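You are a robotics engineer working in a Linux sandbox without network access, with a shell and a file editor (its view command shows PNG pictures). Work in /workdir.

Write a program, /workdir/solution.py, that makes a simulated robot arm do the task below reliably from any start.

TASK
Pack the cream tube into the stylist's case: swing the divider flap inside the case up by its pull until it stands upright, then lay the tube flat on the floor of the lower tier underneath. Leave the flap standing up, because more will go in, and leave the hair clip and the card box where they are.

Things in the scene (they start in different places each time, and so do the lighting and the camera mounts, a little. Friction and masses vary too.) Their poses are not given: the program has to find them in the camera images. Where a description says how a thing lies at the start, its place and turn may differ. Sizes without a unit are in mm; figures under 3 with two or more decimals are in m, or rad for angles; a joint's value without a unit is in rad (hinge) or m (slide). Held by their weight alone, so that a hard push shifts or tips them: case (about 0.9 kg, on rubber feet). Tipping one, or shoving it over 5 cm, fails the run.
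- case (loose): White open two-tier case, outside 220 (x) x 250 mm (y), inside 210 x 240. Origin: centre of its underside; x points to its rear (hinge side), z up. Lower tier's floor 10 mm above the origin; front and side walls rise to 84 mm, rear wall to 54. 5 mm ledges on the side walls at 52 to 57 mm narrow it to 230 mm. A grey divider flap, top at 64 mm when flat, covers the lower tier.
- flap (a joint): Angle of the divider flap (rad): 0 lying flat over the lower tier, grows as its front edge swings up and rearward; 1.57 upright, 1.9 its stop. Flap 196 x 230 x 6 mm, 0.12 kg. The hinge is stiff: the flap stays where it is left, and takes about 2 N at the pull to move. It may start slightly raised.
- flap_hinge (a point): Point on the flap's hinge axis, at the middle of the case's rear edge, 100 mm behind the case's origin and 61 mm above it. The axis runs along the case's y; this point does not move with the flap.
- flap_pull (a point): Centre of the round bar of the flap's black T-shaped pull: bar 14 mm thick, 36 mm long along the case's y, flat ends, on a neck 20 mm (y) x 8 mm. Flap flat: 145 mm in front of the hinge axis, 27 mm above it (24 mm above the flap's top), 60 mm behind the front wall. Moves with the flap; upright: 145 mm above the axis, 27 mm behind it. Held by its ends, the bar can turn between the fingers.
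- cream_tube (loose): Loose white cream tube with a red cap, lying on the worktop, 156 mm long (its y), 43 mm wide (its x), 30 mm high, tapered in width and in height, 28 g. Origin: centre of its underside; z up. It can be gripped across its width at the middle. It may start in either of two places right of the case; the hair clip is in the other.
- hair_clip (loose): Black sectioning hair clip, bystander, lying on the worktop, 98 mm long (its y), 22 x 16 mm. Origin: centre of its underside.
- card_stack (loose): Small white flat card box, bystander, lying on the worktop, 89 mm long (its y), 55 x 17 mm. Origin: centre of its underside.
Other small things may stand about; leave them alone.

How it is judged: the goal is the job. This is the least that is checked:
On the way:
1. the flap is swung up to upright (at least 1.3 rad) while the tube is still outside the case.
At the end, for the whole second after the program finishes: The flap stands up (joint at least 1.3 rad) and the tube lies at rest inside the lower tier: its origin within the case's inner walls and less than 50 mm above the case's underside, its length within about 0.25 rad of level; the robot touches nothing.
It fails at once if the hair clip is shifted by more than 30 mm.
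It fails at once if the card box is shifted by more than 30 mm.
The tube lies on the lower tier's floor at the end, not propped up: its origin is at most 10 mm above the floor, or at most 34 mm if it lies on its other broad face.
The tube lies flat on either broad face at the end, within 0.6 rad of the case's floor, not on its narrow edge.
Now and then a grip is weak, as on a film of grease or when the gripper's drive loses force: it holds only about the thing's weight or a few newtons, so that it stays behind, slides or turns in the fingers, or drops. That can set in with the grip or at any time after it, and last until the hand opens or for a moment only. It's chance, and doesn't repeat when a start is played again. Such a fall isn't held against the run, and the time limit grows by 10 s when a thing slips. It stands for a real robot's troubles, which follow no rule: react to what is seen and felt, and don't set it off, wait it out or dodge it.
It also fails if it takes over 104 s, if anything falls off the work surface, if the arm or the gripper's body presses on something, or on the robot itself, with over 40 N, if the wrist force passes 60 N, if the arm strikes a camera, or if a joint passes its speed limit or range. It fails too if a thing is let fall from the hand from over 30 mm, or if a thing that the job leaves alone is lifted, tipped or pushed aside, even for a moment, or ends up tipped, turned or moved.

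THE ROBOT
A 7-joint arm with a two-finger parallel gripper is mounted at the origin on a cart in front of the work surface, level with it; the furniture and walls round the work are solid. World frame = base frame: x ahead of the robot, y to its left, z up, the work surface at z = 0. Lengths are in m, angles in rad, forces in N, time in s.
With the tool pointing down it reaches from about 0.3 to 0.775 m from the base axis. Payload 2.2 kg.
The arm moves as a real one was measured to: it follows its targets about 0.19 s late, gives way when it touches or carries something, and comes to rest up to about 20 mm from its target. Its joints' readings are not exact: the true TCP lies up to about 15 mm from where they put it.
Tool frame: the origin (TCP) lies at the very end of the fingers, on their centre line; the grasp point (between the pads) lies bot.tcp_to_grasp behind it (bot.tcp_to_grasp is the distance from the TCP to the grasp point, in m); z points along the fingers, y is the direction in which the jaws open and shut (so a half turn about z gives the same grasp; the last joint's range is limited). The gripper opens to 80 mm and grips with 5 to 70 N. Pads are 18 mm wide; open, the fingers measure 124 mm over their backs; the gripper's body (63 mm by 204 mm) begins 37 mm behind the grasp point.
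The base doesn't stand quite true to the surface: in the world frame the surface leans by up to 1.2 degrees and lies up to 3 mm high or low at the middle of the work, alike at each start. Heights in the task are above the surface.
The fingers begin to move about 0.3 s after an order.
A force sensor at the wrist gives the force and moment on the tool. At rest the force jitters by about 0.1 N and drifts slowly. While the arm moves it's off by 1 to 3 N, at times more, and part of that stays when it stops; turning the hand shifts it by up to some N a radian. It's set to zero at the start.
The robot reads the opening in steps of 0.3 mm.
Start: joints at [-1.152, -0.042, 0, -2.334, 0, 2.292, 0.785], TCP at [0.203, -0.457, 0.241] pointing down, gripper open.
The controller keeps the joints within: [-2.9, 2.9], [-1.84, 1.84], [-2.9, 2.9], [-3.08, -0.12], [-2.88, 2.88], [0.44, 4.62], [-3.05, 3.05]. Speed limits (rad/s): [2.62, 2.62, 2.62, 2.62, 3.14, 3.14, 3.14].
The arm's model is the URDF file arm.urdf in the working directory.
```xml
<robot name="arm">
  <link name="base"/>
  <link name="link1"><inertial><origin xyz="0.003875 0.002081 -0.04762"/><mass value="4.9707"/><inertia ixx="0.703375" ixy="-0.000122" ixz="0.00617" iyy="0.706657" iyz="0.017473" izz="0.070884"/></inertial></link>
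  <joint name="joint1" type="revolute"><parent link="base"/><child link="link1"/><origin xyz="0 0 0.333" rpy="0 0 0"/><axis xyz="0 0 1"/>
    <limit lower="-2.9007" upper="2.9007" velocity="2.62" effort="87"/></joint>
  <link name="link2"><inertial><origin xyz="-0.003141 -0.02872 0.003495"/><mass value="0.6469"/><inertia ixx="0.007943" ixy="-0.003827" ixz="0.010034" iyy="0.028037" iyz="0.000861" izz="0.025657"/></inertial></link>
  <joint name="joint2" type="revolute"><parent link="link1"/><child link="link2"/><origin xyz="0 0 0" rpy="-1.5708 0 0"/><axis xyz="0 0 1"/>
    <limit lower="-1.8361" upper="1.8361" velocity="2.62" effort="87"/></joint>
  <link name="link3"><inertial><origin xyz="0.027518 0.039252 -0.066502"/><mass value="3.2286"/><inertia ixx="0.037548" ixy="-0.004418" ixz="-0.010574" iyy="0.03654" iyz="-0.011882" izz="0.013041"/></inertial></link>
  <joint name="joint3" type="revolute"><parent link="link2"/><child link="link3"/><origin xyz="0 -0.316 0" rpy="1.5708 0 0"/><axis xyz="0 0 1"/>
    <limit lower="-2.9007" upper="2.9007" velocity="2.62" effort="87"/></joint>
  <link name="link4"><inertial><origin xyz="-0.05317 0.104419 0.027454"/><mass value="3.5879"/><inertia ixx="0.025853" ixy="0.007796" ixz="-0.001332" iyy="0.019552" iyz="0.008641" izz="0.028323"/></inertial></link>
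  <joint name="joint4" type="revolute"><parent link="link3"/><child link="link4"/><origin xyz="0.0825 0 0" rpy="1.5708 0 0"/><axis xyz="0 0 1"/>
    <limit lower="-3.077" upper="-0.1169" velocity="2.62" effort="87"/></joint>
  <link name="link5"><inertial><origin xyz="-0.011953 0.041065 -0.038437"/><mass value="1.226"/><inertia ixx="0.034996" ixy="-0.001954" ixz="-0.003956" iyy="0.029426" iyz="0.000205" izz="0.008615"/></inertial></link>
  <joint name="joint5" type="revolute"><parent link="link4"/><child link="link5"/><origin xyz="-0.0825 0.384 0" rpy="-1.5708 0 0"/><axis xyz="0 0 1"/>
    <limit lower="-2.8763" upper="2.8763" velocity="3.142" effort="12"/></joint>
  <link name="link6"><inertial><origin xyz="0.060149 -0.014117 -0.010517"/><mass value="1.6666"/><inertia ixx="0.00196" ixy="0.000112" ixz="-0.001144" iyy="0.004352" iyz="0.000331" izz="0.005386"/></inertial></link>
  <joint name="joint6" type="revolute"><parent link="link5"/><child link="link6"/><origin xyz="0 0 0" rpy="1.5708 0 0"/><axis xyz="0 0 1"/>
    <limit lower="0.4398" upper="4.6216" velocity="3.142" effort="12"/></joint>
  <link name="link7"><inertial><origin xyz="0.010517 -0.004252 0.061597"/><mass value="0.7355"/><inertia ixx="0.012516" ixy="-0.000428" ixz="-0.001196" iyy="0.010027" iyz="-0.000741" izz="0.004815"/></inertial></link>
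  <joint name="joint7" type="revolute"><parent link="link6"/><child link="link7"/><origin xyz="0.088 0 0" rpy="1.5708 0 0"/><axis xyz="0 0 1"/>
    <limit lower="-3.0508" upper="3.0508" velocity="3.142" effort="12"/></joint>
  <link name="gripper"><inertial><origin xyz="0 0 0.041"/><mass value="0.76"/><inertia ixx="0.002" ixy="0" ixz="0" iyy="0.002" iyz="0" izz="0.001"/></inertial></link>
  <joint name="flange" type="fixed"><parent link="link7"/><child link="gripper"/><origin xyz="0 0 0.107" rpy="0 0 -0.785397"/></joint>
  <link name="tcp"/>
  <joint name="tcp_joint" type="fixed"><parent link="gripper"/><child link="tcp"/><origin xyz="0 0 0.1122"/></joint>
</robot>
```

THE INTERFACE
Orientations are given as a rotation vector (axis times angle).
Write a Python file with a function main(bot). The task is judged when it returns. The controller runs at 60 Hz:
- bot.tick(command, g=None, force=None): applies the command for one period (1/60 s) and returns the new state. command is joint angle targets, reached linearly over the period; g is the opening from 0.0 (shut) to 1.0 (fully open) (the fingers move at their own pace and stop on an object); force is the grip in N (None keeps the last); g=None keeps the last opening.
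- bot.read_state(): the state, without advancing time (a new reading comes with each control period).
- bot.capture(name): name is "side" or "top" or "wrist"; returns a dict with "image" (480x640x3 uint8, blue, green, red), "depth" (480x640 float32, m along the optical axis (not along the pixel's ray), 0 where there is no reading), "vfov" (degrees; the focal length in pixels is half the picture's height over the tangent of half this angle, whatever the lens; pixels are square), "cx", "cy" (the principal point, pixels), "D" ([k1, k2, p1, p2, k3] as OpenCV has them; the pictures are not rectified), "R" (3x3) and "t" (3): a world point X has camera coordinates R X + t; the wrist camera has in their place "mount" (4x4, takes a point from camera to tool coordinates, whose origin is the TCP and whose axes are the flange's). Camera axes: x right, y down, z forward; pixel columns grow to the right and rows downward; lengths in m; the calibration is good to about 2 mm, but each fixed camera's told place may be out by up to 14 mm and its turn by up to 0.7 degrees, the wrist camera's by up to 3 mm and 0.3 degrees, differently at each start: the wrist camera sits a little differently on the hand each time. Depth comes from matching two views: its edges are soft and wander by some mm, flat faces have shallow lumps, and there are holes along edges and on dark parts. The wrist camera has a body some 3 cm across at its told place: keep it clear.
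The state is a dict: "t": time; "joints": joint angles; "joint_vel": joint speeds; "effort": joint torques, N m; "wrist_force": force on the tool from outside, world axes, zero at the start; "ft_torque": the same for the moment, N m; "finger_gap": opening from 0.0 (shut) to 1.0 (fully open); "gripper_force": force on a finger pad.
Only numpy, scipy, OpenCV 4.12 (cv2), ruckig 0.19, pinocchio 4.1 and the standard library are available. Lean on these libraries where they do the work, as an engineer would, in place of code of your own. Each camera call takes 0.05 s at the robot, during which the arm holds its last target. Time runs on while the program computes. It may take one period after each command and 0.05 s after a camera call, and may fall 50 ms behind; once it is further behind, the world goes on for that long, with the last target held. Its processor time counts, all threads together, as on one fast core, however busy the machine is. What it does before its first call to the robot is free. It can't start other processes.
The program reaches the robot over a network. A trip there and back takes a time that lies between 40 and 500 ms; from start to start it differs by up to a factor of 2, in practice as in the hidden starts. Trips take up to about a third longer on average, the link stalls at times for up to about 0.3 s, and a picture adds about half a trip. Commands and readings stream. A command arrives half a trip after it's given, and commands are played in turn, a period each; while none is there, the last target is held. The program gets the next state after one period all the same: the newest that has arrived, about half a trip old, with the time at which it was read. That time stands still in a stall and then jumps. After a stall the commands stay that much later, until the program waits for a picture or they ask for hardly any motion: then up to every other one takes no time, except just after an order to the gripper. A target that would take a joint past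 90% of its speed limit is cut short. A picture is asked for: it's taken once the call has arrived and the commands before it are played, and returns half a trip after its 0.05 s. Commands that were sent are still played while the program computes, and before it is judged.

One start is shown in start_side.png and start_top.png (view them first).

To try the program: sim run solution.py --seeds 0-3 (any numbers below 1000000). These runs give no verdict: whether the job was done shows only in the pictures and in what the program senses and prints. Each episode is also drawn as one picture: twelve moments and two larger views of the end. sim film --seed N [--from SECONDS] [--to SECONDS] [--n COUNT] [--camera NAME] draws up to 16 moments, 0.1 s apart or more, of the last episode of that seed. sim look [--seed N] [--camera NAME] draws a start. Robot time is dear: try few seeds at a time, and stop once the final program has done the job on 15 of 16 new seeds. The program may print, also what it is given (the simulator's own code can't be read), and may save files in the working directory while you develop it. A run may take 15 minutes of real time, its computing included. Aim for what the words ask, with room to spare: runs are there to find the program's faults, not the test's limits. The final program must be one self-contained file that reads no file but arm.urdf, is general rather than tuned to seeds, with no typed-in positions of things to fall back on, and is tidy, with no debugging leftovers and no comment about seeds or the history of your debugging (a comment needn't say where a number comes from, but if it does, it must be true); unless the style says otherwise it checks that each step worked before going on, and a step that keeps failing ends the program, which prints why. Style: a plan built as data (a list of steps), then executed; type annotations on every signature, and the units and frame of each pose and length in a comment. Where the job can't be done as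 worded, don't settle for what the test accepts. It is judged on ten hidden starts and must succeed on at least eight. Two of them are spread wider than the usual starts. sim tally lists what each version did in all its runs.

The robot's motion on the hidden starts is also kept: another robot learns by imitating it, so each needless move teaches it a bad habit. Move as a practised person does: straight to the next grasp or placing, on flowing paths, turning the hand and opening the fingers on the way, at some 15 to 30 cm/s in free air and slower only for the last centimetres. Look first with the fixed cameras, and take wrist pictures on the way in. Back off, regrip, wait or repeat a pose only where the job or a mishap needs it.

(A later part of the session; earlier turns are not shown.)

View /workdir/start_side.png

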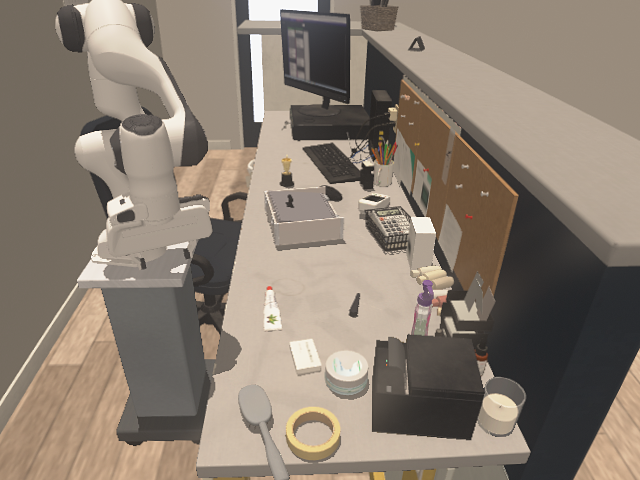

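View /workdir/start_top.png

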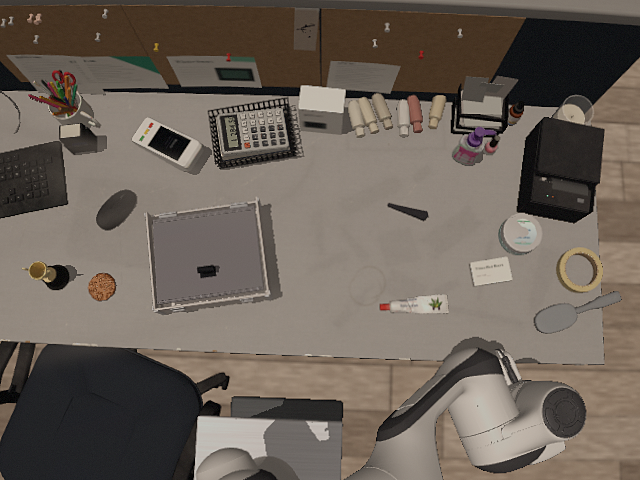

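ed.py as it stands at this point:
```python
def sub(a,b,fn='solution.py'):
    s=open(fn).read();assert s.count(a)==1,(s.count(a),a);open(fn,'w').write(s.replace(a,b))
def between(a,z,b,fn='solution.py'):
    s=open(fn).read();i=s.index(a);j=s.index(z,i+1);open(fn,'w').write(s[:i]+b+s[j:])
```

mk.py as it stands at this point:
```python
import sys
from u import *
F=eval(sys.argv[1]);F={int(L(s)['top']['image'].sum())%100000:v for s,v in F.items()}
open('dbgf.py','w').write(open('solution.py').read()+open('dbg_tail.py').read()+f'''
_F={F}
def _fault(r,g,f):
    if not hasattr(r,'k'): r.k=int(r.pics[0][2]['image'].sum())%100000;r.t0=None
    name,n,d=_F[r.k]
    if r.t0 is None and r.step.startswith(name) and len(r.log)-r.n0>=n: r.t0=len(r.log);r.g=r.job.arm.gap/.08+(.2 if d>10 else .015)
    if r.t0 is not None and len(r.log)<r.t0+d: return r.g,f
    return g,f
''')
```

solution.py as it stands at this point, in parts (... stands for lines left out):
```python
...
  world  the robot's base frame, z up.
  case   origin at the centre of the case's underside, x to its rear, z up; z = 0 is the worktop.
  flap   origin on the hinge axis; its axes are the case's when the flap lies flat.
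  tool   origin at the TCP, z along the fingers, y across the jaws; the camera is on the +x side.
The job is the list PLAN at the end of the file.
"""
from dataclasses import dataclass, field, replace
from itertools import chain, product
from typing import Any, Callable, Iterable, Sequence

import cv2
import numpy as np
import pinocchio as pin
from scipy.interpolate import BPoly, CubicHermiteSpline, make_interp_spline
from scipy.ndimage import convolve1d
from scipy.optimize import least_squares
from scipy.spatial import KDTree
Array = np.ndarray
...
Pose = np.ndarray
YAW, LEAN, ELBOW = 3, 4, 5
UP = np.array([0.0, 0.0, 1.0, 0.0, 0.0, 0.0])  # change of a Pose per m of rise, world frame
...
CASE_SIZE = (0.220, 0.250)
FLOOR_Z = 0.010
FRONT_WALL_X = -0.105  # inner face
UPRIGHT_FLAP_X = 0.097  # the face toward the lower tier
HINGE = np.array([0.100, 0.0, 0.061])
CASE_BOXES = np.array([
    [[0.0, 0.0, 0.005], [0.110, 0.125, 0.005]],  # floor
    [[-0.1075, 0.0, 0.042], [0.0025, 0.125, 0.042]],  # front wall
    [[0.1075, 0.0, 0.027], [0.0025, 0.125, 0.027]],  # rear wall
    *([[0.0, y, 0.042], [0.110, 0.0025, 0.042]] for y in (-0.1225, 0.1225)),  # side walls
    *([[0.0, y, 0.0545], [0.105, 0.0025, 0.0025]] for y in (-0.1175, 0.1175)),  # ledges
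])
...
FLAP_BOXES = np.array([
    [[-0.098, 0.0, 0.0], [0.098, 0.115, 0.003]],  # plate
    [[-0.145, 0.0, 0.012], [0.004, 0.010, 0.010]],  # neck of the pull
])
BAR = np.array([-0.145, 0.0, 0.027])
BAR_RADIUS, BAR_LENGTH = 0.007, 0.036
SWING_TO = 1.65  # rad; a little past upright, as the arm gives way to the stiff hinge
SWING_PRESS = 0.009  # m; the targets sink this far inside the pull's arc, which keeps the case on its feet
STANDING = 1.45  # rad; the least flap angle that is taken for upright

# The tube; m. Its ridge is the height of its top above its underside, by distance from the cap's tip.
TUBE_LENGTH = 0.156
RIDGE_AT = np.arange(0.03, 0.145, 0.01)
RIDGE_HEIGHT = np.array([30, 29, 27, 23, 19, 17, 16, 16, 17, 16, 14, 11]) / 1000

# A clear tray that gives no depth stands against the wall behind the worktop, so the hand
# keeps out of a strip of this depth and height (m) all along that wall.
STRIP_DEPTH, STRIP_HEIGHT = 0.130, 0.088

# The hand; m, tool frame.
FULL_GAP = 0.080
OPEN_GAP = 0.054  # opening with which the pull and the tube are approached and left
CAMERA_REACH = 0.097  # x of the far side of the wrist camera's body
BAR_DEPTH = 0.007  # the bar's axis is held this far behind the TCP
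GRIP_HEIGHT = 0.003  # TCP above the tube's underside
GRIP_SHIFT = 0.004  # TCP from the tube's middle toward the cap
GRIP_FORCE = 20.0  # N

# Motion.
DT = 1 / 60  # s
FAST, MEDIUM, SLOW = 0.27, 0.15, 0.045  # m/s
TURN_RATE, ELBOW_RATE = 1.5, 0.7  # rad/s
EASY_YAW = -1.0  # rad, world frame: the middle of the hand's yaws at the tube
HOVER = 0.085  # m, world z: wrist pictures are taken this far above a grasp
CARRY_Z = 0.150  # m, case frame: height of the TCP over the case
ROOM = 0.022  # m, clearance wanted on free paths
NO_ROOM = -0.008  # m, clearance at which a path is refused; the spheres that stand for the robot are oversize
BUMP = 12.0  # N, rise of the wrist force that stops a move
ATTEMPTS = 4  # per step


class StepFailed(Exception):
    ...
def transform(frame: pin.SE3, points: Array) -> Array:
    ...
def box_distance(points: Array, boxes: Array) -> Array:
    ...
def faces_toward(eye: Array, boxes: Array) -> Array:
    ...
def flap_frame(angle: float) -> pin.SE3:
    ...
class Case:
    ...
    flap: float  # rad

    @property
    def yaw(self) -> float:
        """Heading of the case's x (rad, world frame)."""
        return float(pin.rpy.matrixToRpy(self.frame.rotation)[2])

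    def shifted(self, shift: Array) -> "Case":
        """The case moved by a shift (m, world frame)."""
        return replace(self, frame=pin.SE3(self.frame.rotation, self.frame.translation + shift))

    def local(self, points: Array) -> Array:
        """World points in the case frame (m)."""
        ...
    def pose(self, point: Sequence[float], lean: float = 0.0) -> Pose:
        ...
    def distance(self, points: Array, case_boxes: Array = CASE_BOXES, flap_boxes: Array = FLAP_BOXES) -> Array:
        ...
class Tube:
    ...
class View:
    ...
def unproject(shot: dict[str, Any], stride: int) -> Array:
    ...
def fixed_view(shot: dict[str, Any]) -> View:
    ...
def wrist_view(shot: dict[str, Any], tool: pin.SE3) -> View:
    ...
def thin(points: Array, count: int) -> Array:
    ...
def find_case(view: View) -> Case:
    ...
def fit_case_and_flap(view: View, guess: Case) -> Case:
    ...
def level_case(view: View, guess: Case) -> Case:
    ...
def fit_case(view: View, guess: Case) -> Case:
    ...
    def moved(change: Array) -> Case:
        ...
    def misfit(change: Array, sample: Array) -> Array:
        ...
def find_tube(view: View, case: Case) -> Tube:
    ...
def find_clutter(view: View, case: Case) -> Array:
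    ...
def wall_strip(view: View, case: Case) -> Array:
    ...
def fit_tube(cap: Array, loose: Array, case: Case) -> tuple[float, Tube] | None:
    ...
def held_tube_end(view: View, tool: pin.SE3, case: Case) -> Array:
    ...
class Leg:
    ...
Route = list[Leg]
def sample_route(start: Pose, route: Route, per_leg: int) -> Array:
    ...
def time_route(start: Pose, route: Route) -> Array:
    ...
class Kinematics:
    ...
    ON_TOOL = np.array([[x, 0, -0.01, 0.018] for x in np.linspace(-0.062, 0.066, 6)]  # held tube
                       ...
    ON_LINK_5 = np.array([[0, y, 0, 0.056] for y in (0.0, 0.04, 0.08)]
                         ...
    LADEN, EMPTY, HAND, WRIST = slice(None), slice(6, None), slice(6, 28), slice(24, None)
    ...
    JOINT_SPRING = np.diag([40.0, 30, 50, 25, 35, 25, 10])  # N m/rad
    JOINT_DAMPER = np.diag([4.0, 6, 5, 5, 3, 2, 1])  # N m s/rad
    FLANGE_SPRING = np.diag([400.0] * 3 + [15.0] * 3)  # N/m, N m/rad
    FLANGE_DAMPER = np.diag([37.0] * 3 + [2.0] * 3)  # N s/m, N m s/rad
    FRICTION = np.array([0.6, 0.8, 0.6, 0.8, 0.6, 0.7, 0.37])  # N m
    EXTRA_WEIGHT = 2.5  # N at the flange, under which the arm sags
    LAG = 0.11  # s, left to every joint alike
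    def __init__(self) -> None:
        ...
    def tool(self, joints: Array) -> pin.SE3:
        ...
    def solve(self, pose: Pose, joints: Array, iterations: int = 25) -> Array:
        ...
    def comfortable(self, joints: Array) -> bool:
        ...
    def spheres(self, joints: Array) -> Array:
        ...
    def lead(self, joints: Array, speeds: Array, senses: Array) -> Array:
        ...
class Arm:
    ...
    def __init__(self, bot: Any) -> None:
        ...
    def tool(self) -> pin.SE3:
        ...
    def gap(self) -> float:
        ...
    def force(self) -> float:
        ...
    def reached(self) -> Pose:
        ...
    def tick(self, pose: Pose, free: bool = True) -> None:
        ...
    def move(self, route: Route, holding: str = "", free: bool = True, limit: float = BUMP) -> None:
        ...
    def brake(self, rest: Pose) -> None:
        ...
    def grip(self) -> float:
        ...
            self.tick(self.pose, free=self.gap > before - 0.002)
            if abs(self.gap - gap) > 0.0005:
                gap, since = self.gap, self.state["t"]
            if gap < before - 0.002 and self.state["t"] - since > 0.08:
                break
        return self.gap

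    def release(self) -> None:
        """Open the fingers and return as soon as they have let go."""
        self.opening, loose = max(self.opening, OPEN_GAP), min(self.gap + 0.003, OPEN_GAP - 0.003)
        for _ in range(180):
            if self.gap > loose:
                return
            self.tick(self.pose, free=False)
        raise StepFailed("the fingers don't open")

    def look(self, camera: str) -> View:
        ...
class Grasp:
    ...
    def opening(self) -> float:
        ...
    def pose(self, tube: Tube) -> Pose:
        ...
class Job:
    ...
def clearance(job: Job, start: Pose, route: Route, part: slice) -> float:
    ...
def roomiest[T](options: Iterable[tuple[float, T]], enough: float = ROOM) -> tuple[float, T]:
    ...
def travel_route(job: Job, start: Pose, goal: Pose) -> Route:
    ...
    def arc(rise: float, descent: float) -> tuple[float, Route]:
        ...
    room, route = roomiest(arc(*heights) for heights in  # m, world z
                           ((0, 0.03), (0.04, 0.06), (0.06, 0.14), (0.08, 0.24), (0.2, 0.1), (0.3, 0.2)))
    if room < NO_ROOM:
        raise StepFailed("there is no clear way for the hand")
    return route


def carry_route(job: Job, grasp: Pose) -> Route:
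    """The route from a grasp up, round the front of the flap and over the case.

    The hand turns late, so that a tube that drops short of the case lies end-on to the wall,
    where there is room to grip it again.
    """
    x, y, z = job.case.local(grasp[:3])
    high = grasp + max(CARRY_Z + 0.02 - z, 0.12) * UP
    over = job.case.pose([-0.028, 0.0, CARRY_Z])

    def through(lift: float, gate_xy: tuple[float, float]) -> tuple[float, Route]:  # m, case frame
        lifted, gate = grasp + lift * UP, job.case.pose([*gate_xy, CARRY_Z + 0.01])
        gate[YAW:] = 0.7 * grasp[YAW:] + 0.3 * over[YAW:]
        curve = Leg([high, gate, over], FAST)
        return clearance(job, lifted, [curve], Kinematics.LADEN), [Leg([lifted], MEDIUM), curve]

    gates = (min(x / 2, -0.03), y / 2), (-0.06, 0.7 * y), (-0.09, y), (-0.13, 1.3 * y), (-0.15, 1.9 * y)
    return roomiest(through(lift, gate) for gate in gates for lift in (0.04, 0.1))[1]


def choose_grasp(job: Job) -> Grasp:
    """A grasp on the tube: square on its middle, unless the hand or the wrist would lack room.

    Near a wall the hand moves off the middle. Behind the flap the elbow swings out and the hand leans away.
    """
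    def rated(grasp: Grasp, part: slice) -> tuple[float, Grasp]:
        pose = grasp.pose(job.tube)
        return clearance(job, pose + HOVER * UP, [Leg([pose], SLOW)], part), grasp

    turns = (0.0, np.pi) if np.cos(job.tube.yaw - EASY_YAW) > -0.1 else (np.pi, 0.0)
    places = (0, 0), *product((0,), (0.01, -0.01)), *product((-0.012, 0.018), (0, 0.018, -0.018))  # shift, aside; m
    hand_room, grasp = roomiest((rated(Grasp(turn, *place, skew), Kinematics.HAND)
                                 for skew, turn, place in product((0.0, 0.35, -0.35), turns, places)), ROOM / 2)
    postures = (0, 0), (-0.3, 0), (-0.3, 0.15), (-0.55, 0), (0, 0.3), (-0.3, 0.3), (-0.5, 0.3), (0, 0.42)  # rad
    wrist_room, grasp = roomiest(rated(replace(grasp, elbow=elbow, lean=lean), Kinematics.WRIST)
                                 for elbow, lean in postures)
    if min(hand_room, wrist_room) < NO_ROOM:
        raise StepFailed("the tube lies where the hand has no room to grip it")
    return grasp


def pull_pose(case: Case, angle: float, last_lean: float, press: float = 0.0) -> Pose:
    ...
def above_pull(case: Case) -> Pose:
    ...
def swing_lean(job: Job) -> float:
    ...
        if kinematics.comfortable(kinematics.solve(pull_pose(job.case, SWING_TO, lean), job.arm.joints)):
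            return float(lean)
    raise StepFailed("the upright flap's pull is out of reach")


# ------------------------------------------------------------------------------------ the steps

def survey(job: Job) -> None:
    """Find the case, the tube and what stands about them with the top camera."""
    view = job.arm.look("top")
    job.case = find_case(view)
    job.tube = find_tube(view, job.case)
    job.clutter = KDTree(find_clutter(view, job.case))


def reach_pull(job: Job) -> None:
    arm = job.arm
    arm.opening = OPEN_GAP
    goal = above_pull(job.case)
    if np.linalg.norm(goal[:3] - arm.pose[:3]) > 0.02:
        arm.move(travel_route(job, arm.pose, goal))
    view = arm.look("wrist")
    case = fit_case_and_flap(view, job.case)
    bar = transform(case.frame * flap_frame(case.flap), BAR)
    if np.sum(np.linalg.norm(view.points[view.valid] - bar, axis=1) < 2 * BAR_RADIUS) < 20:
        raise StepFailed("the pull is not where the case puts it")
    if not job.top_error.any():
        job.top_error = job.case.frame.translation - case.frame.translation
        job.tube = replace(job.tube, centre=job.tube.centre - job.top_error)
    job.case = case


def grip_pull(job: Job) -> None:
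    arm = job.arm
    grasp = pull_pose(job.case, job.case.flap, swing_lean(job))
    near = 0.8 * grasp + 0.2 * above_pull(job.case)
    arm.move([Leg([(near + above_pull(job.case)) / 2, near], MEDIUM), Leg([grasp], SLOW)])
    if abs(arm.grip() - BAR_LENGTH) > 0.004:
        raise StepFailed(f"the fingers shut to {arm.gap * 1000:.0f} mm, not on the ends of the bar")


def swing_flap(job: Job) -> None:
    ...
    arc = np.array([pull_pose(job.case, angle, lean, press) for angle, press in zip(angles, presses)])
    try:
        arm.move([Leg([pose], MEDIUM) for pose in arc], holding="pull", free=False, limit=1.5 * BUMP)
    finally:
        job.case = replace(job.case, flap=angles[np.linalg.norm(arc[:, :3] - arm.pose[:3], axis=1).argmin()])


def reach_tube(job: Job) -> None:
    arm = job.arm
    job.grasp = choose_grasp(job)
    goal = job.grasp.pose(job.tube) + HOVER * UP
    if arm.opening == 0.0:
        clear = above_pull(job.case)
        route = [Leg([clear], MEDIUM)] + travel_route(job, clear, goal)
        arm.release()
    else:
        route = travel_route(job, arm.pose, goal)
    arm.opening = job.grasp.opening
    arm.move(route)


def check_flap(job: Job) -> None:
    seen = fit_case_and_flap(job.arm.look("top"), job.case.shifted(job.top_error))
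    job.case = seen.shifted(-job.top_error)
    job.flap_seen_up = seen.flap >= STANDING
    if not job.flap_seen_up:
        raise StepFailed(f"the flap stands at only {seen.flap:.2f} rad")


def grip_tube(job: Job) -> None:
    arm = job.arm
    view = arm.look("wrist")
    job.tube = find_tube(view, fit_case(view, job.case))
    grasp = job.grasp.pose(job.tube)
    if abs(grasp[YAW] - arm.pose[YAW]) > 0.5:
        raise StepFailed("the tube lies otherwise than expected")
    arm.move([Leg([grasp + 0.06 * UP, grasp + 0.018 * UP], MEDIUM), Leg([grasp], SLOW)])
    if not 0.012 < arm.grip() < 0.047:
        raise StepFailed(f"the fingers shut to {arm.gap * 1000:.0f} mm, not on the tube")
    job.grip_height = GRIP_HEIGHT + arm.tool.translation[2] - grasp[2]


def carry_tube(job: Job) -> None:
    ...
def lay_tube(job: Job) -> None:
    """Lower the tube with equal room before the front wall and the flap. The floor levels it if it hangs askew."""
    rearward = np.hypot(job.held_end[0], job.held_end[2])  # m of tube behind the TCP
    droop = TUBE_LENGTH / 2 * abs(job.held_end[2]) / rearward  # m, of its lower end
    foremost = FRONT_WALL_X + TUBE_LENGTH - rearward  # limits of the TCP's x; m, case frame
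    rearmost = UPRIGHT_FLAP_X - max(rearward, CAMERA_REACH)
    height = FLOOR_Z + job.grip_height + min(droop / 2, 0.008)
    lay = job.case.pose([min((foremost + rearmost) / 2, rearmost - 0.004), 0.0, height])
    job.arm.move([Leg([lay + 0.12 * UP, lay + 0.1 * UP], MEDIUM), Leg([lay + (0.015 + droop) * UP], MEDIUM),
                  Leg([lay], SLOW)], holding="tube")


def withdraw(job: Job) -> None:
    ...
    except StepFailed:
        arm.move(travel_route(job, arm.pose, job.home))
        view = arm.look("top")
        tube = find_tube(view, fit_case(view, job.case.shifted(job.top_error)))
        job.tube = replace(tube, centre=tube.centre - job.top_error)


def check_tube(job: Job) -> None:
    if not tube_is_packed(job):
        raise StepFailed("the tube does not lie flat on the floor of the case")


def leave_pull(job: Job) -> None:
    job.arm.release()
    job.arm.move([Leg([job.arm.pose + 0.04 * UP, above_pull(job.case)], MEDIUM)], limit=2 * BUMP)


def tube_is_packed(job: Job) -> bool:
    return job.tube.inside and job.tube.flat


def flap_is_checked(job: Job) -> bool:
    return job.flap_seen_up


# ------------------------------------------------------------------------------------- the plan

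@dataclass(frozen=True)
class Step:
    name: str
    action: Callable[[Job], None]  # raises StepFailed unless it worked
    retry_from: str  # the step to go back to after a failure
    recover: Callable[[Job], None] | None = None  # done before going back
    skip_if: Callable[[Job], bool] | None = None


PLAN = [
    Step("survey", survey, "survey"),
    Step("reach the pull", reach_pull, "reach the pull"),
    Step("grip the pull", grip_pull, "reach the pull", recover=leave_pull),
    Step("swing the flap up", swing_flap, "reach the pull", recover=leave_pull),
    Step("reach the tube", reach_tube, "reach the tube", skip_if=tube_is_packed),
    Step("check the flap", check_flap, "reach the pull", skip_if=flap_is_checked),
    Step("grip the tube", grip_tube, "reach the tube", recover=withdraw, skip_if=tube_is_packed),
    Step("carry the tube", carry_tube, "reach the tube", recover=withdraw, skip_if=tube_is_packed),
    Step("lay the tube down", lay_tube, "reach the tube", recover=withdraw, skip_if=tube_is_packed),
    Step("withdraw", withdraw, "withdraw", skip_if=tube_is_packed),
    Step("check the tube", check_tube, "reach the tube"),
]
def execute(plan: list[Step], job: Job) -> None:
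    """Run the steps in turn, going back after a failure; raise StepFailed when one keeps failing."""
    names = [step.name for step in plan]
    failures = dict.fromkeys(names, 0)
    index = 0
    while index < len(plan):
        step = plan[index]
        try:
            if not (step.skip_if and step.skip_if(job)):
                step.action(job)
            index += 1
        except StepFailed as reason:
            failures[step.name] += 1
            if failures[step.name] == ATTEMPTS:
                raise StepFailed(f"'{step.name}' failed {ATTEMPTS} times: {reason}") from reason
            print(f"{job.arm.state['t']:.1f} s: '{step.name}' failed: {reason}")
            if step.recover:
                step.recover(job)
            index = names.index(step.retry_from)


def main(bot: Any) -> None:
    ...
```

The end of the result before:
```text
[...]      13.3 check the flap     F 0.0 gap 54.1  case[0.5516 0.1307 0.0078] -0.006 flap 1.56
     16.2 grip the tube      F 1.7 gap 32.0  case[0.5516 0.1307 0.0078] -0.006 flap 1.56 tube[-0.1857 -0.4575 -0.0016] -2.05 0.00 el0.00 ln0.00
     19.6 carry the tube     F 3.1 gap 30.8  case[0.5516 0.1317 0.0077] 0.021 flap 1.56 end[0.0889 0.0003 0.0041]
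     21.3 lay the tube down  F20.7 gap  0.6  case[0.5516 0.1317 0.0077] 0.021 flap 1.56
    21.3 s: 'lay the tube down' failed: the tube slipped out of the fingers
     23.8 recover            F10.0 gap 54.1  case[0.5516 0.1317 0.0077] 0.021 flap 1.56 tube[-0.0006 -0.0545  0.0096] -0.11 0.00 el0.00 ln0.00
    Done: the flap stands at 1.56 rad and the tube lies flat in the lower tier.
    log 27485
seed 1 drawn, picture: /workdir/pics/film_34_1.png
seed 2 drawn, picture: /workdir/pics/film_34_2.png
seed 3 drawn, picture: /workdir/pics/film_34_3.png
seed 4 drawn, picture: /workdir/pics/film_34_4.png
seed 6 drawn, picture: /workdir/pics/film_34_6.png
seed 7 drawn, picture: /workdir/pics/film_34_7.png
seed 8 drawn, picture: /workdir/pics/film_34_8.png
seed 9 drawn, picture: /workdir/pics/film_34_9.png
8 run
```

```bash
cd /workdir; python3 - <<'E'
from ed import *
sub("STANDING = 1.45","STANDING = 1.48")
between("    def release(","    def look",'''    def release(self) -> float:
        """Open the fingers until they have let go, and return the least gap (m) read meanwhile."""
        self.opening, least = max(self.opening, OPEN_GAP), self.gap
        for _ in range(180):
            if self.gap > min(least + 0.003, OPEN_GAP - 0.003):
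                return least
            self.tick(self.pose, free=False)
            least = min(least, self.gap)
        raise StepFailed("the fingers don't open")

''')
sub('''    def shifted(''','''    def flap_face(self, z: float) -> float:
        """The x up to which the raised flap leaves the case free at height z (m, case frame)."""
        return UPRIGHT_FLAP_X - (z - HINGE[2]) * max(np.cos(self.flap), 0.0)

    def shifted(''')
sub("CAMERA_REACH = 0.097  # x of the far side of the wrist camera's body","CAMERA_REACH, CAMERA_RISE = 0.097, 0.091  # x of the far side of the wrist camera's body, and its -z")
sub("job.case.pose([-0.028, 0.0, CARRY_Z])","job.case.pose([job.case.flap_face(CARRY_Z + CAMERA_RISE) - CAMERA_REACH - 0.028, 0.0, CARRY_Z])")
sub("rearmost = UPRIGHT_FLAP_X - max","rearmost = job.case.flap_face(CARRY_Z) - max")
between("def reach_pull","def grip_pull",'''def reach_pull(job: Job) -> None:
    """Move over the pull and measure the case with the wrist camera."""
    arm = job.arm
    arm.opening = OPEN_GAP
    travel(job, above_pull(job.case))
    view, expected = arm.look("wrist"), job.case
    job.case = fit_case_and_flap(view, expected)
    if not job.top_error.any():
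        job.top_error = expected.frame.translation - job.case.frame.translation
        job.tube = replace(job.tube, centre=job.tube.centre - job.top_error)
    bar = transform(job.case.frame * flap_frame(job.case.flap), BAR)
    on_bar = np.linalg.norm(view.points[view.valid] - bar, axis=1) < 2 * BAR_RADIUS
    if on_bar.sum() < 20 or abs(job.case.flap - expected.flap) > 0.3:
        raise StepFailed("the pull is not under the hand")


''')
sub('''def carry_route''','''def travel(job: Job, goal: Pose) -> None:
    """Move the empty hand to a pose, unless it is about there."""
    if np.linalg.norm((goal - job.arm.pose) * [1, 1, 1, 0.1, 0.1, 0.1]) > 0.015:
        job.arm.move(travel_route(job, job.arm.pose, goal))


def carry_route''')
between("def reach_tube","def check_flap",'''def release_pull(job: Job) -> None:
    if job.arm.release() < BAR_LENGTH - 0.006:
        raise StepFailed("the pull had slipped out of the fingers")


def reach_tube(job: Job) -> None:
    """Move over the tube; from the pull, the hand first rises clear of the flap."""
    arm = job.arm
    job.grasp = choose_grasp(job)
    arm.opening = job.grasp.opening
    goal, clear = job.grasp.pose(job.tube) + HOVER * UP, above_pull(job.case)
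    if job.flap_seen_up:
        travel(job, goal)
    else:
        arm.move([Leg([clear], MEDIUM)] + travel_route(job, clear, goal))


''')
between('''    view = arm.look("wrist")
    try:''',"def check_tube",'''    try:
        locate_tube(job, "wrist")
    except StepFailed:
        try:
            locate_tube(job, "top")
        except StepFailed:
            travel(job, job.home)
            locate_tube(job, "top")


''')
sub('''    view = arm.look("wrist")
    job.tube = find_tube(view, fit_case(view, job.case))
    grasp =''','''    locate_tube(job, "wrist")
    grasp =''')
sub('''def survey(''','''def locate_tube(job: Job, camera: str) -> None:
    """Measure the tube anew."""
    error = job.top_error if camera == "top" else np.zeros(3)
    view = job.arm.look(camera)
    tube = find_tube(view, fit_case(view, job.case.shifted(error)))
    job.tube = replace(tube, centre=tube.centre - error)


def survey(''')
between("def leave_pull","def tube_is_packed",'''def leave_pull(job: Job) -> None:
    job.arm.release()
    job.arm.move([Leg([job.arm.pose + 0.04 * UP, above_pull(job.case)], MEDIUM)], limit=2 * BUMP)


def rake_tube(job: Job) -> None:
    """Rake a tube that has fallen beside the case away from the wall, with the hand leaning outward."""
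    arm = job.arm
    place = job.case.local(job.tube.centre)[:2]
    beyond = np.abs(place) - np.array(CASE_SIZE) / 2  # m outside the walls, case frame
    if not 0 < beyond.max() < RAKE_TO - 0.01:
        return
    outward = job.case.frame.rotation[:, beyond.argmax()] * np.sign(place[beyond.argmax()])

    def rake(from_wall: float) -> Pose:  # m
        point = job.tube.centre + outward * (from_wall - beyond.max())
        return np.r_[point, np.arctan2(outward[1], outward[0]), 0.3, 0.0] + 0.008 * UP

    behind = max(beyond.max() - 0.045, 0.014)
    arm.opening = 0.03
    travel(job, rake(behind + 0.02) + 0.11 * UP)
    arm.move([Leg([rake(behind + 0.004) + 0.03 * UP], MEDIUM), Leg([rake(behind)], SLOW)], free=False)
    arm.move([Leg([rake(RAKE_TO - 0.025)], 2 * SLOW), Leg([rake(RAKE_TO - 0.03) + 0.03 * UP], MEDIUM)], free=False)
    withdraw(job)


''')
sub("ROOM = 0.022","RAKE_TO = 0.125  # m from the case's wall, where there is room to grip the tube however it lies\nROOM = 0.022")
sub('''    Step("reach the tube", reach_tube, "reach the tube", skip''','''    Step("release the pull", release_pull, "reach the pull", recover=leave_pull),
    Step("reach the tube", reach_tube, "reach the tube", recover=rake_tube, skip''')
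sub('''            if step.recover:
                step.recover(job)
''','''            try:
                if step.recover:
                    step.recover(job)
            except StepFailed as setback:
                print(f"    and while recovering: {setback}")
''')
sub("from itertools import chain, product","from itertools import product")
E
python3 mk.py "{6:('carry',80,20),10:('carry',62,20),11:('carry',70,20),1:('swing',5,40)}"; sim run dbgf.py --seeds 6,10,11,1 | grep -v -E "survey|check the tube  " | cut -c1-200 | sed 's/err\[[^]]*\]//'; cat solution.py dbg_tail.py > dbg.py;  sim run dbg.py --seeds 158,163,179,195 | grep -E "seed|peaks|fail|Done|Gave|grip the tube|withdraw"
```

```text
seed 6: ran (43.82 s, 0.85 s of it while the program computed)
  peaks (forces smoothed over 0.04 s; joint_speed as a share of its limit): {'wrist_N': 9.02, 'joint_speed': 0.49}
  printed:
      4.4 reach the pull     F 2.5 gap 54.1  case[0.577  0.1427 0.0091] 0.130 flap 0.09
      6.9 grip the pull      F 4.3 gap 35.6  case[0.577  0.1427 0.0091] 0.130 flap 0.09
      8.9 swing the flap up  F 5.4 gap 35.6  case[0.577  0.1427 0.0091] 0.130 flap 1.65
      9.6 release the pull   F 4.7 gap 39.5  case[0.577  0.1427 0.0091] 0.130 flap 1.65
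     12.7 reach the tube     F 2.0 gap 54.1  case[0.577  0.1427 0.0091] 0.130 flap 1.65
     13.3 check the flap     F 0.0 gap 54.1  case[0.5797 0.142  0.0091] 0.136 flap 1.55
     16.6 grip the tube      F 1.5 gap 32.0  case[0.5797 0.142  0.0091] 0.136 flap 1.55 tube[-0.1061 -0.3616 -0.0033] -1.12 0.00 el0.00 ln0.00
     19.6 carry the tube     F 2.6 gap  0.6  case[0.5784 0.1417 0.0094] 0.140 flap 1.55 end0
    19.6 s: 'carry the tube' failed: the tube slipped out of the fingers
     21.5 recover            F 0.8 gap 54.1  case[0.5784 0.1417 0.0094] 0.140 flap 1.55 tube[-0.0292 -0.1494  0.0006] -0.01 0.00 el0.00 ln0.00
     21.5 reach the tube     F 0.0 gap 54.1  case[0.5784 0.1417 0.0094] 0.140 flap 1.55
    21.5 s: 'reach the tube' failed: the tube lies where the hand has no room to grip it
     29.9 recover            F11.3 gap 54.1  case[0.5784 0.1417 0.0094] 0.140 flap 1.55 tube[-0.0412 -0.2174 -0.0038] 0.58 0.00 el0.00 ln0.00
     32.0 reach the tube     F 1.9 gap 79.9  case[0.5784 0.1417 0.0094] 0.140 flap 1.55
     35.3 grip the tube      F 1.9 gap 31.1  case[0.5784 0.1417 0.0094] 0.140 flap 1.55 tube[-0.04   -0.2209 -0.0022] 0.58 0.00 el0.00 ln0.00
     38.0 carry the tube     F 2.8 gap 31.1  case[0.5783 0.1406 0.0094] 0.121 flap 1.55 end[ 0.0919 -0.0014 -0.0014]
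     39.8 lay the tube down  F 1.7 gap 30.2  case[0.5783 0.1406 0.0094] 0.121 flap 1.55
     42.3 withdraw           F 3.5 gap 54.1  case[0.5783 0.1406 0.0094] 0.121 flap 1.55 tube[ 0.0064 -0.0073  0.0105] -0.09 0.00 el0.00 ln0.00
    Done: the flap stands at 1.55 rad and the tube lies flat in the lower tier.
    log 52802
seed 10: ran (41.8 s, 0.88 s of it while the program computed)
  peaks (forces smoothed over 0.04 s; joint_speed as a share of its limit): {'wrist_N': 17.83, 'joint_speed': 0.48}
  printed:
      3.7 reach the pull     F 2.2 gap 54.1  case[ 0.4743 -0.0122  0.0058] -0.209 flap 0.10
      6.3 grip the pull      F 2.1 gap 35.6  case[ 0.4743 -0.0122  0.0058] -0.209 flap 0.10
      8.3 swing the flap up  F 5.5 gap 35.6  case[ 0.4743 -0.0122  0.0058] -0.209 flap 1.65
      9.1 release the pull   F 5.7 gap 39.5  case[ 0.4743 -0.0122  0.0058] -0.209 flap 1.65
     12.0 reach the tube     F 1.9 gap 54.1  case[ 0.4743 -0.0122  0.0058] -0.209 flap 1.65
     12.5 check the flap     F 0.0 gap 54.1  case[ 0.4756 -0.0122  0.0058] -0.224 flap 1.57
     15.6 grip the tube      F 1.3 gap 32.0  case[ 0.4756 -0.0122  0.0058] -0.224 flap 1.57 tube[ 0.0407 -0.3064  0.004 ] -1.61 0.00 el0.00 ln0.00
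     18.4 carry the tube     F 2.8 gap  0.6  case[ 0.4769 -0.0123  0.0066] -0.201 flap 1.57 end0
    18.4 s: 'carry the tube' failed: the tube slipped out of the fingers
     20.2 recover            F 0.7 gap 54.1  case[ 0.4769 -0.0123  0.0066] -0.201 flap 1.57 tube[-0.0041 -0.154  -0.002 ] -0.32 0.00 el0.00 ln0.00
     20.2 reach the tube     F 0.0 gap 54.1  case[ 0.4769 -0.0123  0.0066] -0.201 flap 1.57
    20.2 s: 'reach the tube' failed: the tube lies where the hand has no room to grip it
     28.7 recover            F21.2 gap 54.1  case[ 0.4769 -0.0123  0.0066] -0.201 flap 1.57 tube[ 0.0034 -0.21   -0.0014] -0.19 0.00 el0.00 ln0.00
     30.1 reach the tube     F 1.8 gap 79.9  case[ 0.4769 -0.0123  0.0066] -0.201 flap 1.57
     33.4 grip the tube      F 2.4 gap 38.3  case[ 0.4769 -0.0123  0.0066] -0.201 flap 1.57 tube[ 0.0014 -0.2101 -0.0021] -0.20 0.00 el0.00 ln0.00
     36.0 carry the tube     F 2.9 gap 38.3  case[ 0.4772 -0.012   0.0064] -0.205 flap 1.57 end[ 0.0564  0.0048 -0.0036]
     37.8 lay the tube down  F 1.9 gap 38.3  case[ 0.4772 -0.012   0.0064] -0.205 flap 1.57
     40.3 withdraw           F 1.7 gap 54.1  case[ 0.4772 -0.012   0.0064] -0.205 flap 1.57 tube[-0.0235 -0.0034  0.0098] 0.21 0.00 el0.00 ln0.00
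    Done: the flap stands at 1.57 rad and the tube lies flat in the lower tier.
    log 14422
seed 11: ran (41.37 s, 0.81 s of it while the program computed)
  peaks (forces smoothed over 0.04 s; joint_speed as a share of its limit): {'wrist_N': 13.31, 'joint_speed': 0.49}
  printed:
      3.7 reach the pull     F 2.5 gap 54.1  case[0.5276 0.0102 0.0063] -0.282 flap 0.03
      6.1 grip the pull      F 6.1 gap 35.6  case[0.5276 0.0102 0.0063] -0.282 flap 0.03
      8.2 swing the flap up  F 5.2 gap 35.6  case[0.5276 0.0102 0.0063] -0.282 flap 1.65
      8.8 release the pull   F 5.0 gap 38.9  case[0.5276 0.0102 0.0063] -0.282 flap 1.65
     11.8 reach the tube     F 2.3 gap 54.1  case[0.5276 0.0102 0.0063] -0.282 flap 1.65
     12.2 check the flap     F 0.0 gap 54.1  case[0.5292 0.007  0.0063] -0.274 flap 1.54
     15.4 grip the tube      F 1.6 gap 31.7  case[0.5292 0.007  0.0063] -0.274 flap 1.54 tube[ 0.041  -0.3308 -0.0015] -0.92 0.00 el0.00 ln0.00
     18.3 carry the tube     F 2.1 gap  0.6  case[0.5288 0.0081 0.0062] -0.274 flap 1.54 end0
    18.3 s: 'carry the tube' failed: the tube slipped out of the fingers
     19.9 recover            F 0.6 gap 54.1  case[0.5288 0.0081 0.0062] -0.274 flap 1.54 tube[-0.0136 -0.154   0.0004] -0.13 0.00 el0.00 ln0.00
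     19.9 reach the tube     F 0.0 gap 54.1  case[0.5288 0.0081 0.0062] -0.274 flap 1.54
    19.9 s: 'reach the tube' failed: the tube lies where the hand has no room to grip it
     28.1 recover            F18.1 gap 54.1  case[0.5288 0.0081 0.0062] -0.274 flap 1.54 tube[-0.0166 -0.2134 -0.0026] 0.46 0.00 el0.00 ln0.00
     30.1 reach the tube     F 1.8 gap 79.9  case[0.5288 0.0081 0.0062] -0.274 flap 1.54
     33.2 grip the tube      F 6.2 gap 31.4  case[0.5288 0.0081 0.0062] -0.274 flap 1.54 tube[-0.0163 -0.2195 -0.0027] 0.47 0.00 el0.00 ln0.00
     35.8 carry the tube     F 2.3 gap 31.4  case[0.5288 0.008  0.0065] -0.281 flap 1.54 end[ 0.0919 -0.0029 -0.0006]
     37.5 lay the tube down  F 1.9 gap 31.4  case[0.5288 0.008  0.0065] -0.281 flap 1.54
     39.9 withdraw           F 1.8 gap 54.1  case[0.5288 0.008  0.0065] -0.281 flap 1.54 tube[-0.0013 -0.0011  0.0092] 0.14 0.00 el0.00 ln0.00
    Done: the flap stands at 1.54 rad and the tube lies flat in the lower tier.
    log 88739
seed 1: ran (32.0 s, 0.61 s of it while the program computed)
  peaks (forces smoothed over 0.04 s; joint_speed as a share of its limit): {'wrist_N': 4.97, 'joint_speed': 0.48}
  printed:
      3.9 reach the pull     F 2.2 gap 54.1  case[0.5783 0.066  0.0068] -0.039 flap 0.18
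      6.3 grip the pull      F 6.0 gap 35.6  case[0.5783 0.066  0.0068] -0.039 flap 0.18
      8.2 swing the flap up  F 2.9 gap  0.6  case[0.5783 0.066  0.0068] -0.039 flap 1.65
    8.2 s: 'swing the flap up' failed: the pull slipped out of the fingers
     10.1 recover            F 2.0 gap 54.1  case[0.5783 0.066  0.0068] -0.039 flap 1.65 tube[ 0.0301 -0.3135 -0.0047] -1.26 0.00 el0.00 ln0.00
     10.6 reach the pull     F 1.8 gap 54.1  case[0.5791 0.0601 0.0003] -0.044 flap 0.18
    10.6 s: 'reach the pull' failed: the pull is not under the hand
     12.5 reach the pull     F 2.2 gap 54.1  case[0.5771 0.065  0.0061] -0.040 flap 0.18
     14.8 grip the pull      F 2.8 gap 35.6  case[0.5771 0.065  0.0061] -0.040 flap 0.18
     16.7 swing the flap up  F 5.2 gap 35.6  case[0.5771 0.065  0.0061] -0.040 flap 1.65
     17.4 release the pull   F 5.6 gap 38.9  case[0.5771 0.065  0.0061] -0.040 flap 1.65
     20.4 reach the tube     F 2.6 gap 54.1  case[0.5771 0.065  0.0061] -0.040 flap 1.65
     20.8 check the flap     F 0.0 gap 54.1  case[0.5818 0.0677 0.007 ] -0.050 flap 1.55
     23.7 grip the tube      F 1.4 gap 32.0  case[0.5818 0.0677 0.007 ] -0.050 flap 1.55 tube[ 0.026  -0.3098  0.0022] -1.24 0.00 el0.00 ln0.00
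     26.4 carry the tube     F 2.8 gap 32.0  case[0.5804 0.0669 0.0066] -0.031 flap 1.55 end[ 0.0833 -0.0014  0.0003]
     28.1 lay the tube down  F 1.5 gap 32.0  case[0.5804 0.0669 0.0066] -0.031 flap 1.55
     30.5 withdraw           F 1.8 gap 54.1  case[0.5804 0.0669 0.0066] -0.031 flap 1.55 tube[-0.008  -0.0015  0.0104] -0.01 0.00 el0.00 ln0.00
    Done: the flap stands at 1.55 rad and the tube lies flat in the lower tier.
    log 75845
seed 1 drawn, picture: /workdir/pics/film_38_1.png
seed 6 drawn, picture: /workdir/pics/film_38_6.png
seed 10 drawn, picture: /workdir/pics/film_38_10.png
seed 11 drawn, picture: /workdir/pics/film_38_11.png
4 run
seed 158: ran (25.3 s, 0.41 s of it while the program computed)
  peaks (forces smoothed over 0.04 s; joint_speed as a share of its limit): {'wrist_N': 4.86, 'joint_speed': 0.47}
     16.3 grip the tube      F 1.8 gap 35.0 err[ 0.2  0.1 -1.5] case[0.5463 0.0786 0.0082] -0.083 flap 1.55 tube[ 0.1662 -0.2686 -0.0031] -1.82 0.00 el-0.30 ln0.00
     23.8 withdraw           F 3.7 gap 54.1 err[-4.6  0.1  0.8] case[0.5483 0.0762 0.0084] -0.075 flap 1.55 tube[-0.0186 -0.0032  0.0096] -0.06 0.00 el0.00 ln0.00
    Done: the flap stands at 1.55 rad and the tube lies flat in the lower tier.
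seed 163: ran (24.33 s, 0.45 s of it while the program computed)
  peaks (forces smoothed over 0.04 s; joint_speed as a share of its limit): {'wrist_N': 4.59, 'joint_speed': 0.48}
     15.8 grip the tube      F 2.1 gap 31.1 err[ 0.1 -0.3 -2.1] case[0.5348 0.1212 0.0061] 0.186 flap 1.55 tube[ 0.088  -0.3146  0.0018] -1.75 0.00 el0.00 ln0.00
     22.8 withdraw           F 8.5 gap 54.1 err[-3.8 -0.5 -0.5] case[0.5347 0.1228 0.006 ] 0.193 flap 1.55 tube[ 0.0053 -0.0046  0.0109] -0.08 0.00 el0.00 ln0.00
    Done: the flap stands at 1.55 rad and the tube lies flat in the lower tier.
seed 179: ran (23.72 s, 0.45 s of it while the program computed)
  peaks (forces smoothed over 0.04 s; joint_speed as a share of its limit): {'wrist_N': 4.33, 'joint_speed': 0.43}
     15.2 grip the tube      F 1.7 gap 32.0 err[ 0.2 -0.5 -1.7] case[0.5109 0.1163 0.0083] 0.130 flap 1.59 tube[ 0.1105 -0.387  -0.0023] -1.24 0.00 el0.00 ln0.00
     22.2 withdraw           F 2.2 gap 54.1 err[-4.1 -0.2  1. ] case[0.5119 0.1178 0.0077] 0.138 flap 1.59 tube[-0.01   -0.0016  0.0098] 0.03 0.00 el0.00 ln0.00
    Done: the flap stands at 1.59 rad and the tube lies flat in the lower tier.
seed 195: ran (23.88 s, 0.47 s of it while the program computed)
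  peaks (forces smoothed over 0.04 s; joint_speed as a share of its limit): {'wrist_N': 4.82, 'joint_speed': 0.39}
     15.1 grip the tube      F 1.6 gap 32.0 err[ 0.3 -0.3 -1.4] case[0.4886 0.0648 0.0089] -0.087 flap 1.54 tube[ 0.2087 -0.303   0.0017] -1.18 0.00 el0.00 ln0.00
     22.3 withdraw           F 2.4 gap 54.1 err[-4.3  0.1 -0.2] case[0.4895 0.0646 0.0081] -0.071 flap 1.54 tube[-0.0097 -0.0013  0.0099] 0.05 0.00 el0.00 ln0.00
    Done: the flap stands at 1.54 rad and the tube lies flat in the lower tier.
seed 158 drawn, picture: /workdir/pics/film_42_158.png
seed 163 drawn, picture: /workdir/pics/film_42_163.png
seed 179 drawn, picture: /workdir/pics/film_42_179.png
seed 195 drawn, picture: /workdir/pics/film_42_195.png
```

```bash
cd /workdir; python3 - <<'E'
from ed import *
sub("CARRY_Z = 0.150","CARRY_Z = 0.160")
sub("product((-0.012, 0.018), (0,","product((-0.012, 0.012), (0,")
E
cat > inj.py <<'E'

_n={'a':0,'b':0};_h=held_tube_end;_l=locate_tube;_R=[]
def _fault(r,g,f):
    if not _R: _R.append(_F[int(r.pics[0][2]['image'].sum())%100000])
    return g,f
_lay=lay_tube
def _lay2(job):
    _n['a']+=1
    if _R[0][0]=='prop' and _n['a']==1:
        p=job.case.pose(_R[0][1]);p[YAW]+=_R[0][2];job.arm.move([Leg([p+.08*UP],MEDIUM),Leg([p],.06)]);return
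    _lay(job)
PLAN[:]=[replace(s,action=_lay2) if s.action is lay_tube else s for s in PLAN]
def locate_tube(job,c):
    _l(job,c);_n['b']+=1
    if _R[0][0]=='turn' and _n['b']==1: job.grasp=replace(job.grasp,lean=_R[0][1]);job.tube=replace(job.tube,centre=job.tube.centre+[0,0,.011])
E
python3 mk.py "{0:('prop',(-.06,0,.07),0),2:('prop',(-.025,-.075,.07),-1.3),8:('turn',-.7)}"; cat inj.py >> dbgf.py; sim run dbgf.py --seeds 0,2,8 | grep -v -E "survey|check the tube  |the pull|flap up" | cut -c1-200 | sed 's/err\[[^]]*\]//'
```

```text
seed 0: ran (23.92 s, 0.41 s of it while the program computed)
  peaks (forces smoothed over 0.04 s; joint_speed as a share of its limit): {'wrist_N': 4.84, 'joint_speed': 0.48}
  printed:
     11.8 reach the tube     F 3.1 gap 54.1  case[0.54   0.0313 0.0069] 0.061 flap 1.65
     12.3 check the flap     F 0.0 gap 54.1  case[0.5434 0.0321 0.0068] 0.048 flap 1.55
     15.2 grip the tube      F 1.3 gap 31.7  case[0.5434 0.0321 0.0068] 0.048 flap 1.55 tube[ 0.0128 -0.3775  0.0008] -1.85 0.00 el0.00 ln0.00
     18.1 carry the tube     F 2.6 gap 31.7  case[0.5435 0.0306 0.0072] 0.075 flap 1.55 end[ 0.085  -0.0009 -0.0009]
     20.3 lay the tube down  F 2.3 gap 31.7  case[0.5435 0.0306 0.0072] 0.075 flap 1.55
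     22.4 withdraw           F 1.8 gap 54.1  case[0.5435 0.0306 0.0072] 0.075 flap 1.55 tube[-0.0202 -0.0058  0.0107] -0.02 0.00 el0.00 ln0.00
    Done: the flap stands at 1.55 rad and the tube lies flat in the lower tier.
    log 63826
seed 2: ran (25.18 s, 0.51 s of it while the program computed)
  peaks (forces smoothed over 0.04 s; joint_speed as a share of its limit): {'wrist_N': 4.82, 'joint_speed': 0.42}
  printed:
     12.1 reach the tube     F 2.9 gap 54.1  case[0.4965 0.1198 0.0076] -0.120 flap 1.65
     12.6 check the flap     F 0.0 gap 54.1  case[0.498  0.1174 0.0075] -0.107 flap 1.56
     15.6 grip the tube      F 1.7 gap 31.4  case[0.498  0.1174 0.0075] -0.107 flap 1.56 tube[ 0.0896 -0.3654  0.0006] -1.97 0.00 el0.00 ln0.00
     18.7 carry the tube     F 2.6 gap 31.4  case[0.4974 0.1194 0.007 ] -0.102 flap 1.56 end[ 0.0853 -0.0004  0.    ]
     21.5 lay the tube down  F 1.4 gap 31.4  case[0.4974 0.1194 0.007 ] -0.102 flap 1.56
     23.7 withdraw           F 3.4 gap 54.1  case[0.4974 0.1194 0.007 ] -0.102 flap 1.56 tube[ 0.017  -0.0185  0.0116] -0.91 0.00 el0.00 ln0.00
    Done: the flap stands at 1.56 rad and the tube lies flat in the lower tier.
    log 23167
seed 8: ran (26.67 s, 0.51 s of it while the program computed)
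  peaks (forces smoothed over 0.04 s; joint_speed as a share of its limit): {'wrist_N': 8.86, 'joint_speed': 0.55}
  printed:
     12.9 reach the tube     F 3.2 gap 54.1  case[0.4457 0.2223 0.0084] 0.188 flap 1.65
     13.4 check the flap     F 0.0 gap 54.1  case[0.4472 0.2224 0.0083] 0.178 flap 1.56
     16.9 grip the tube      F 2.1 gap 34.1  case[0.4472 0.2224 0.0083] 0.178 flap 1.56 tube[-0.1166 -0.5041  0.0109] -2.00 0.00 el0.00 ln-0.70
     20.3 carry the tube     F 2.3 gap 34.1  case[0.447  0.2224 0.0084] 0.199 flap 1.56 end[0.0541 0.0035 0.0586]
     23.0 lay the tube down  F 1.8 gap 28.7  case[0.447  0.2224 0.0084] 0.199 flap 1.56
     25.2 withdraw           F17.1 gap 54.1  case[0.447  0.2224 0.0084] 0.199 flap 1.56 tube[-0.0069  0.0047  0.0106] -0.08 0.00 el0.00 ln0.00
    Done: the flap stands at 1.56 rad and the tube lies flat in the lower tier.
    log 99029
seed 0 drawn, picture: /workdir/pics/film_45_0.png
seed 2 drawn, picture: /workdir/pics/film_45_2.png
seed 8 drawn, picture: /workdir/pics/film_45_8.png
3 run
```

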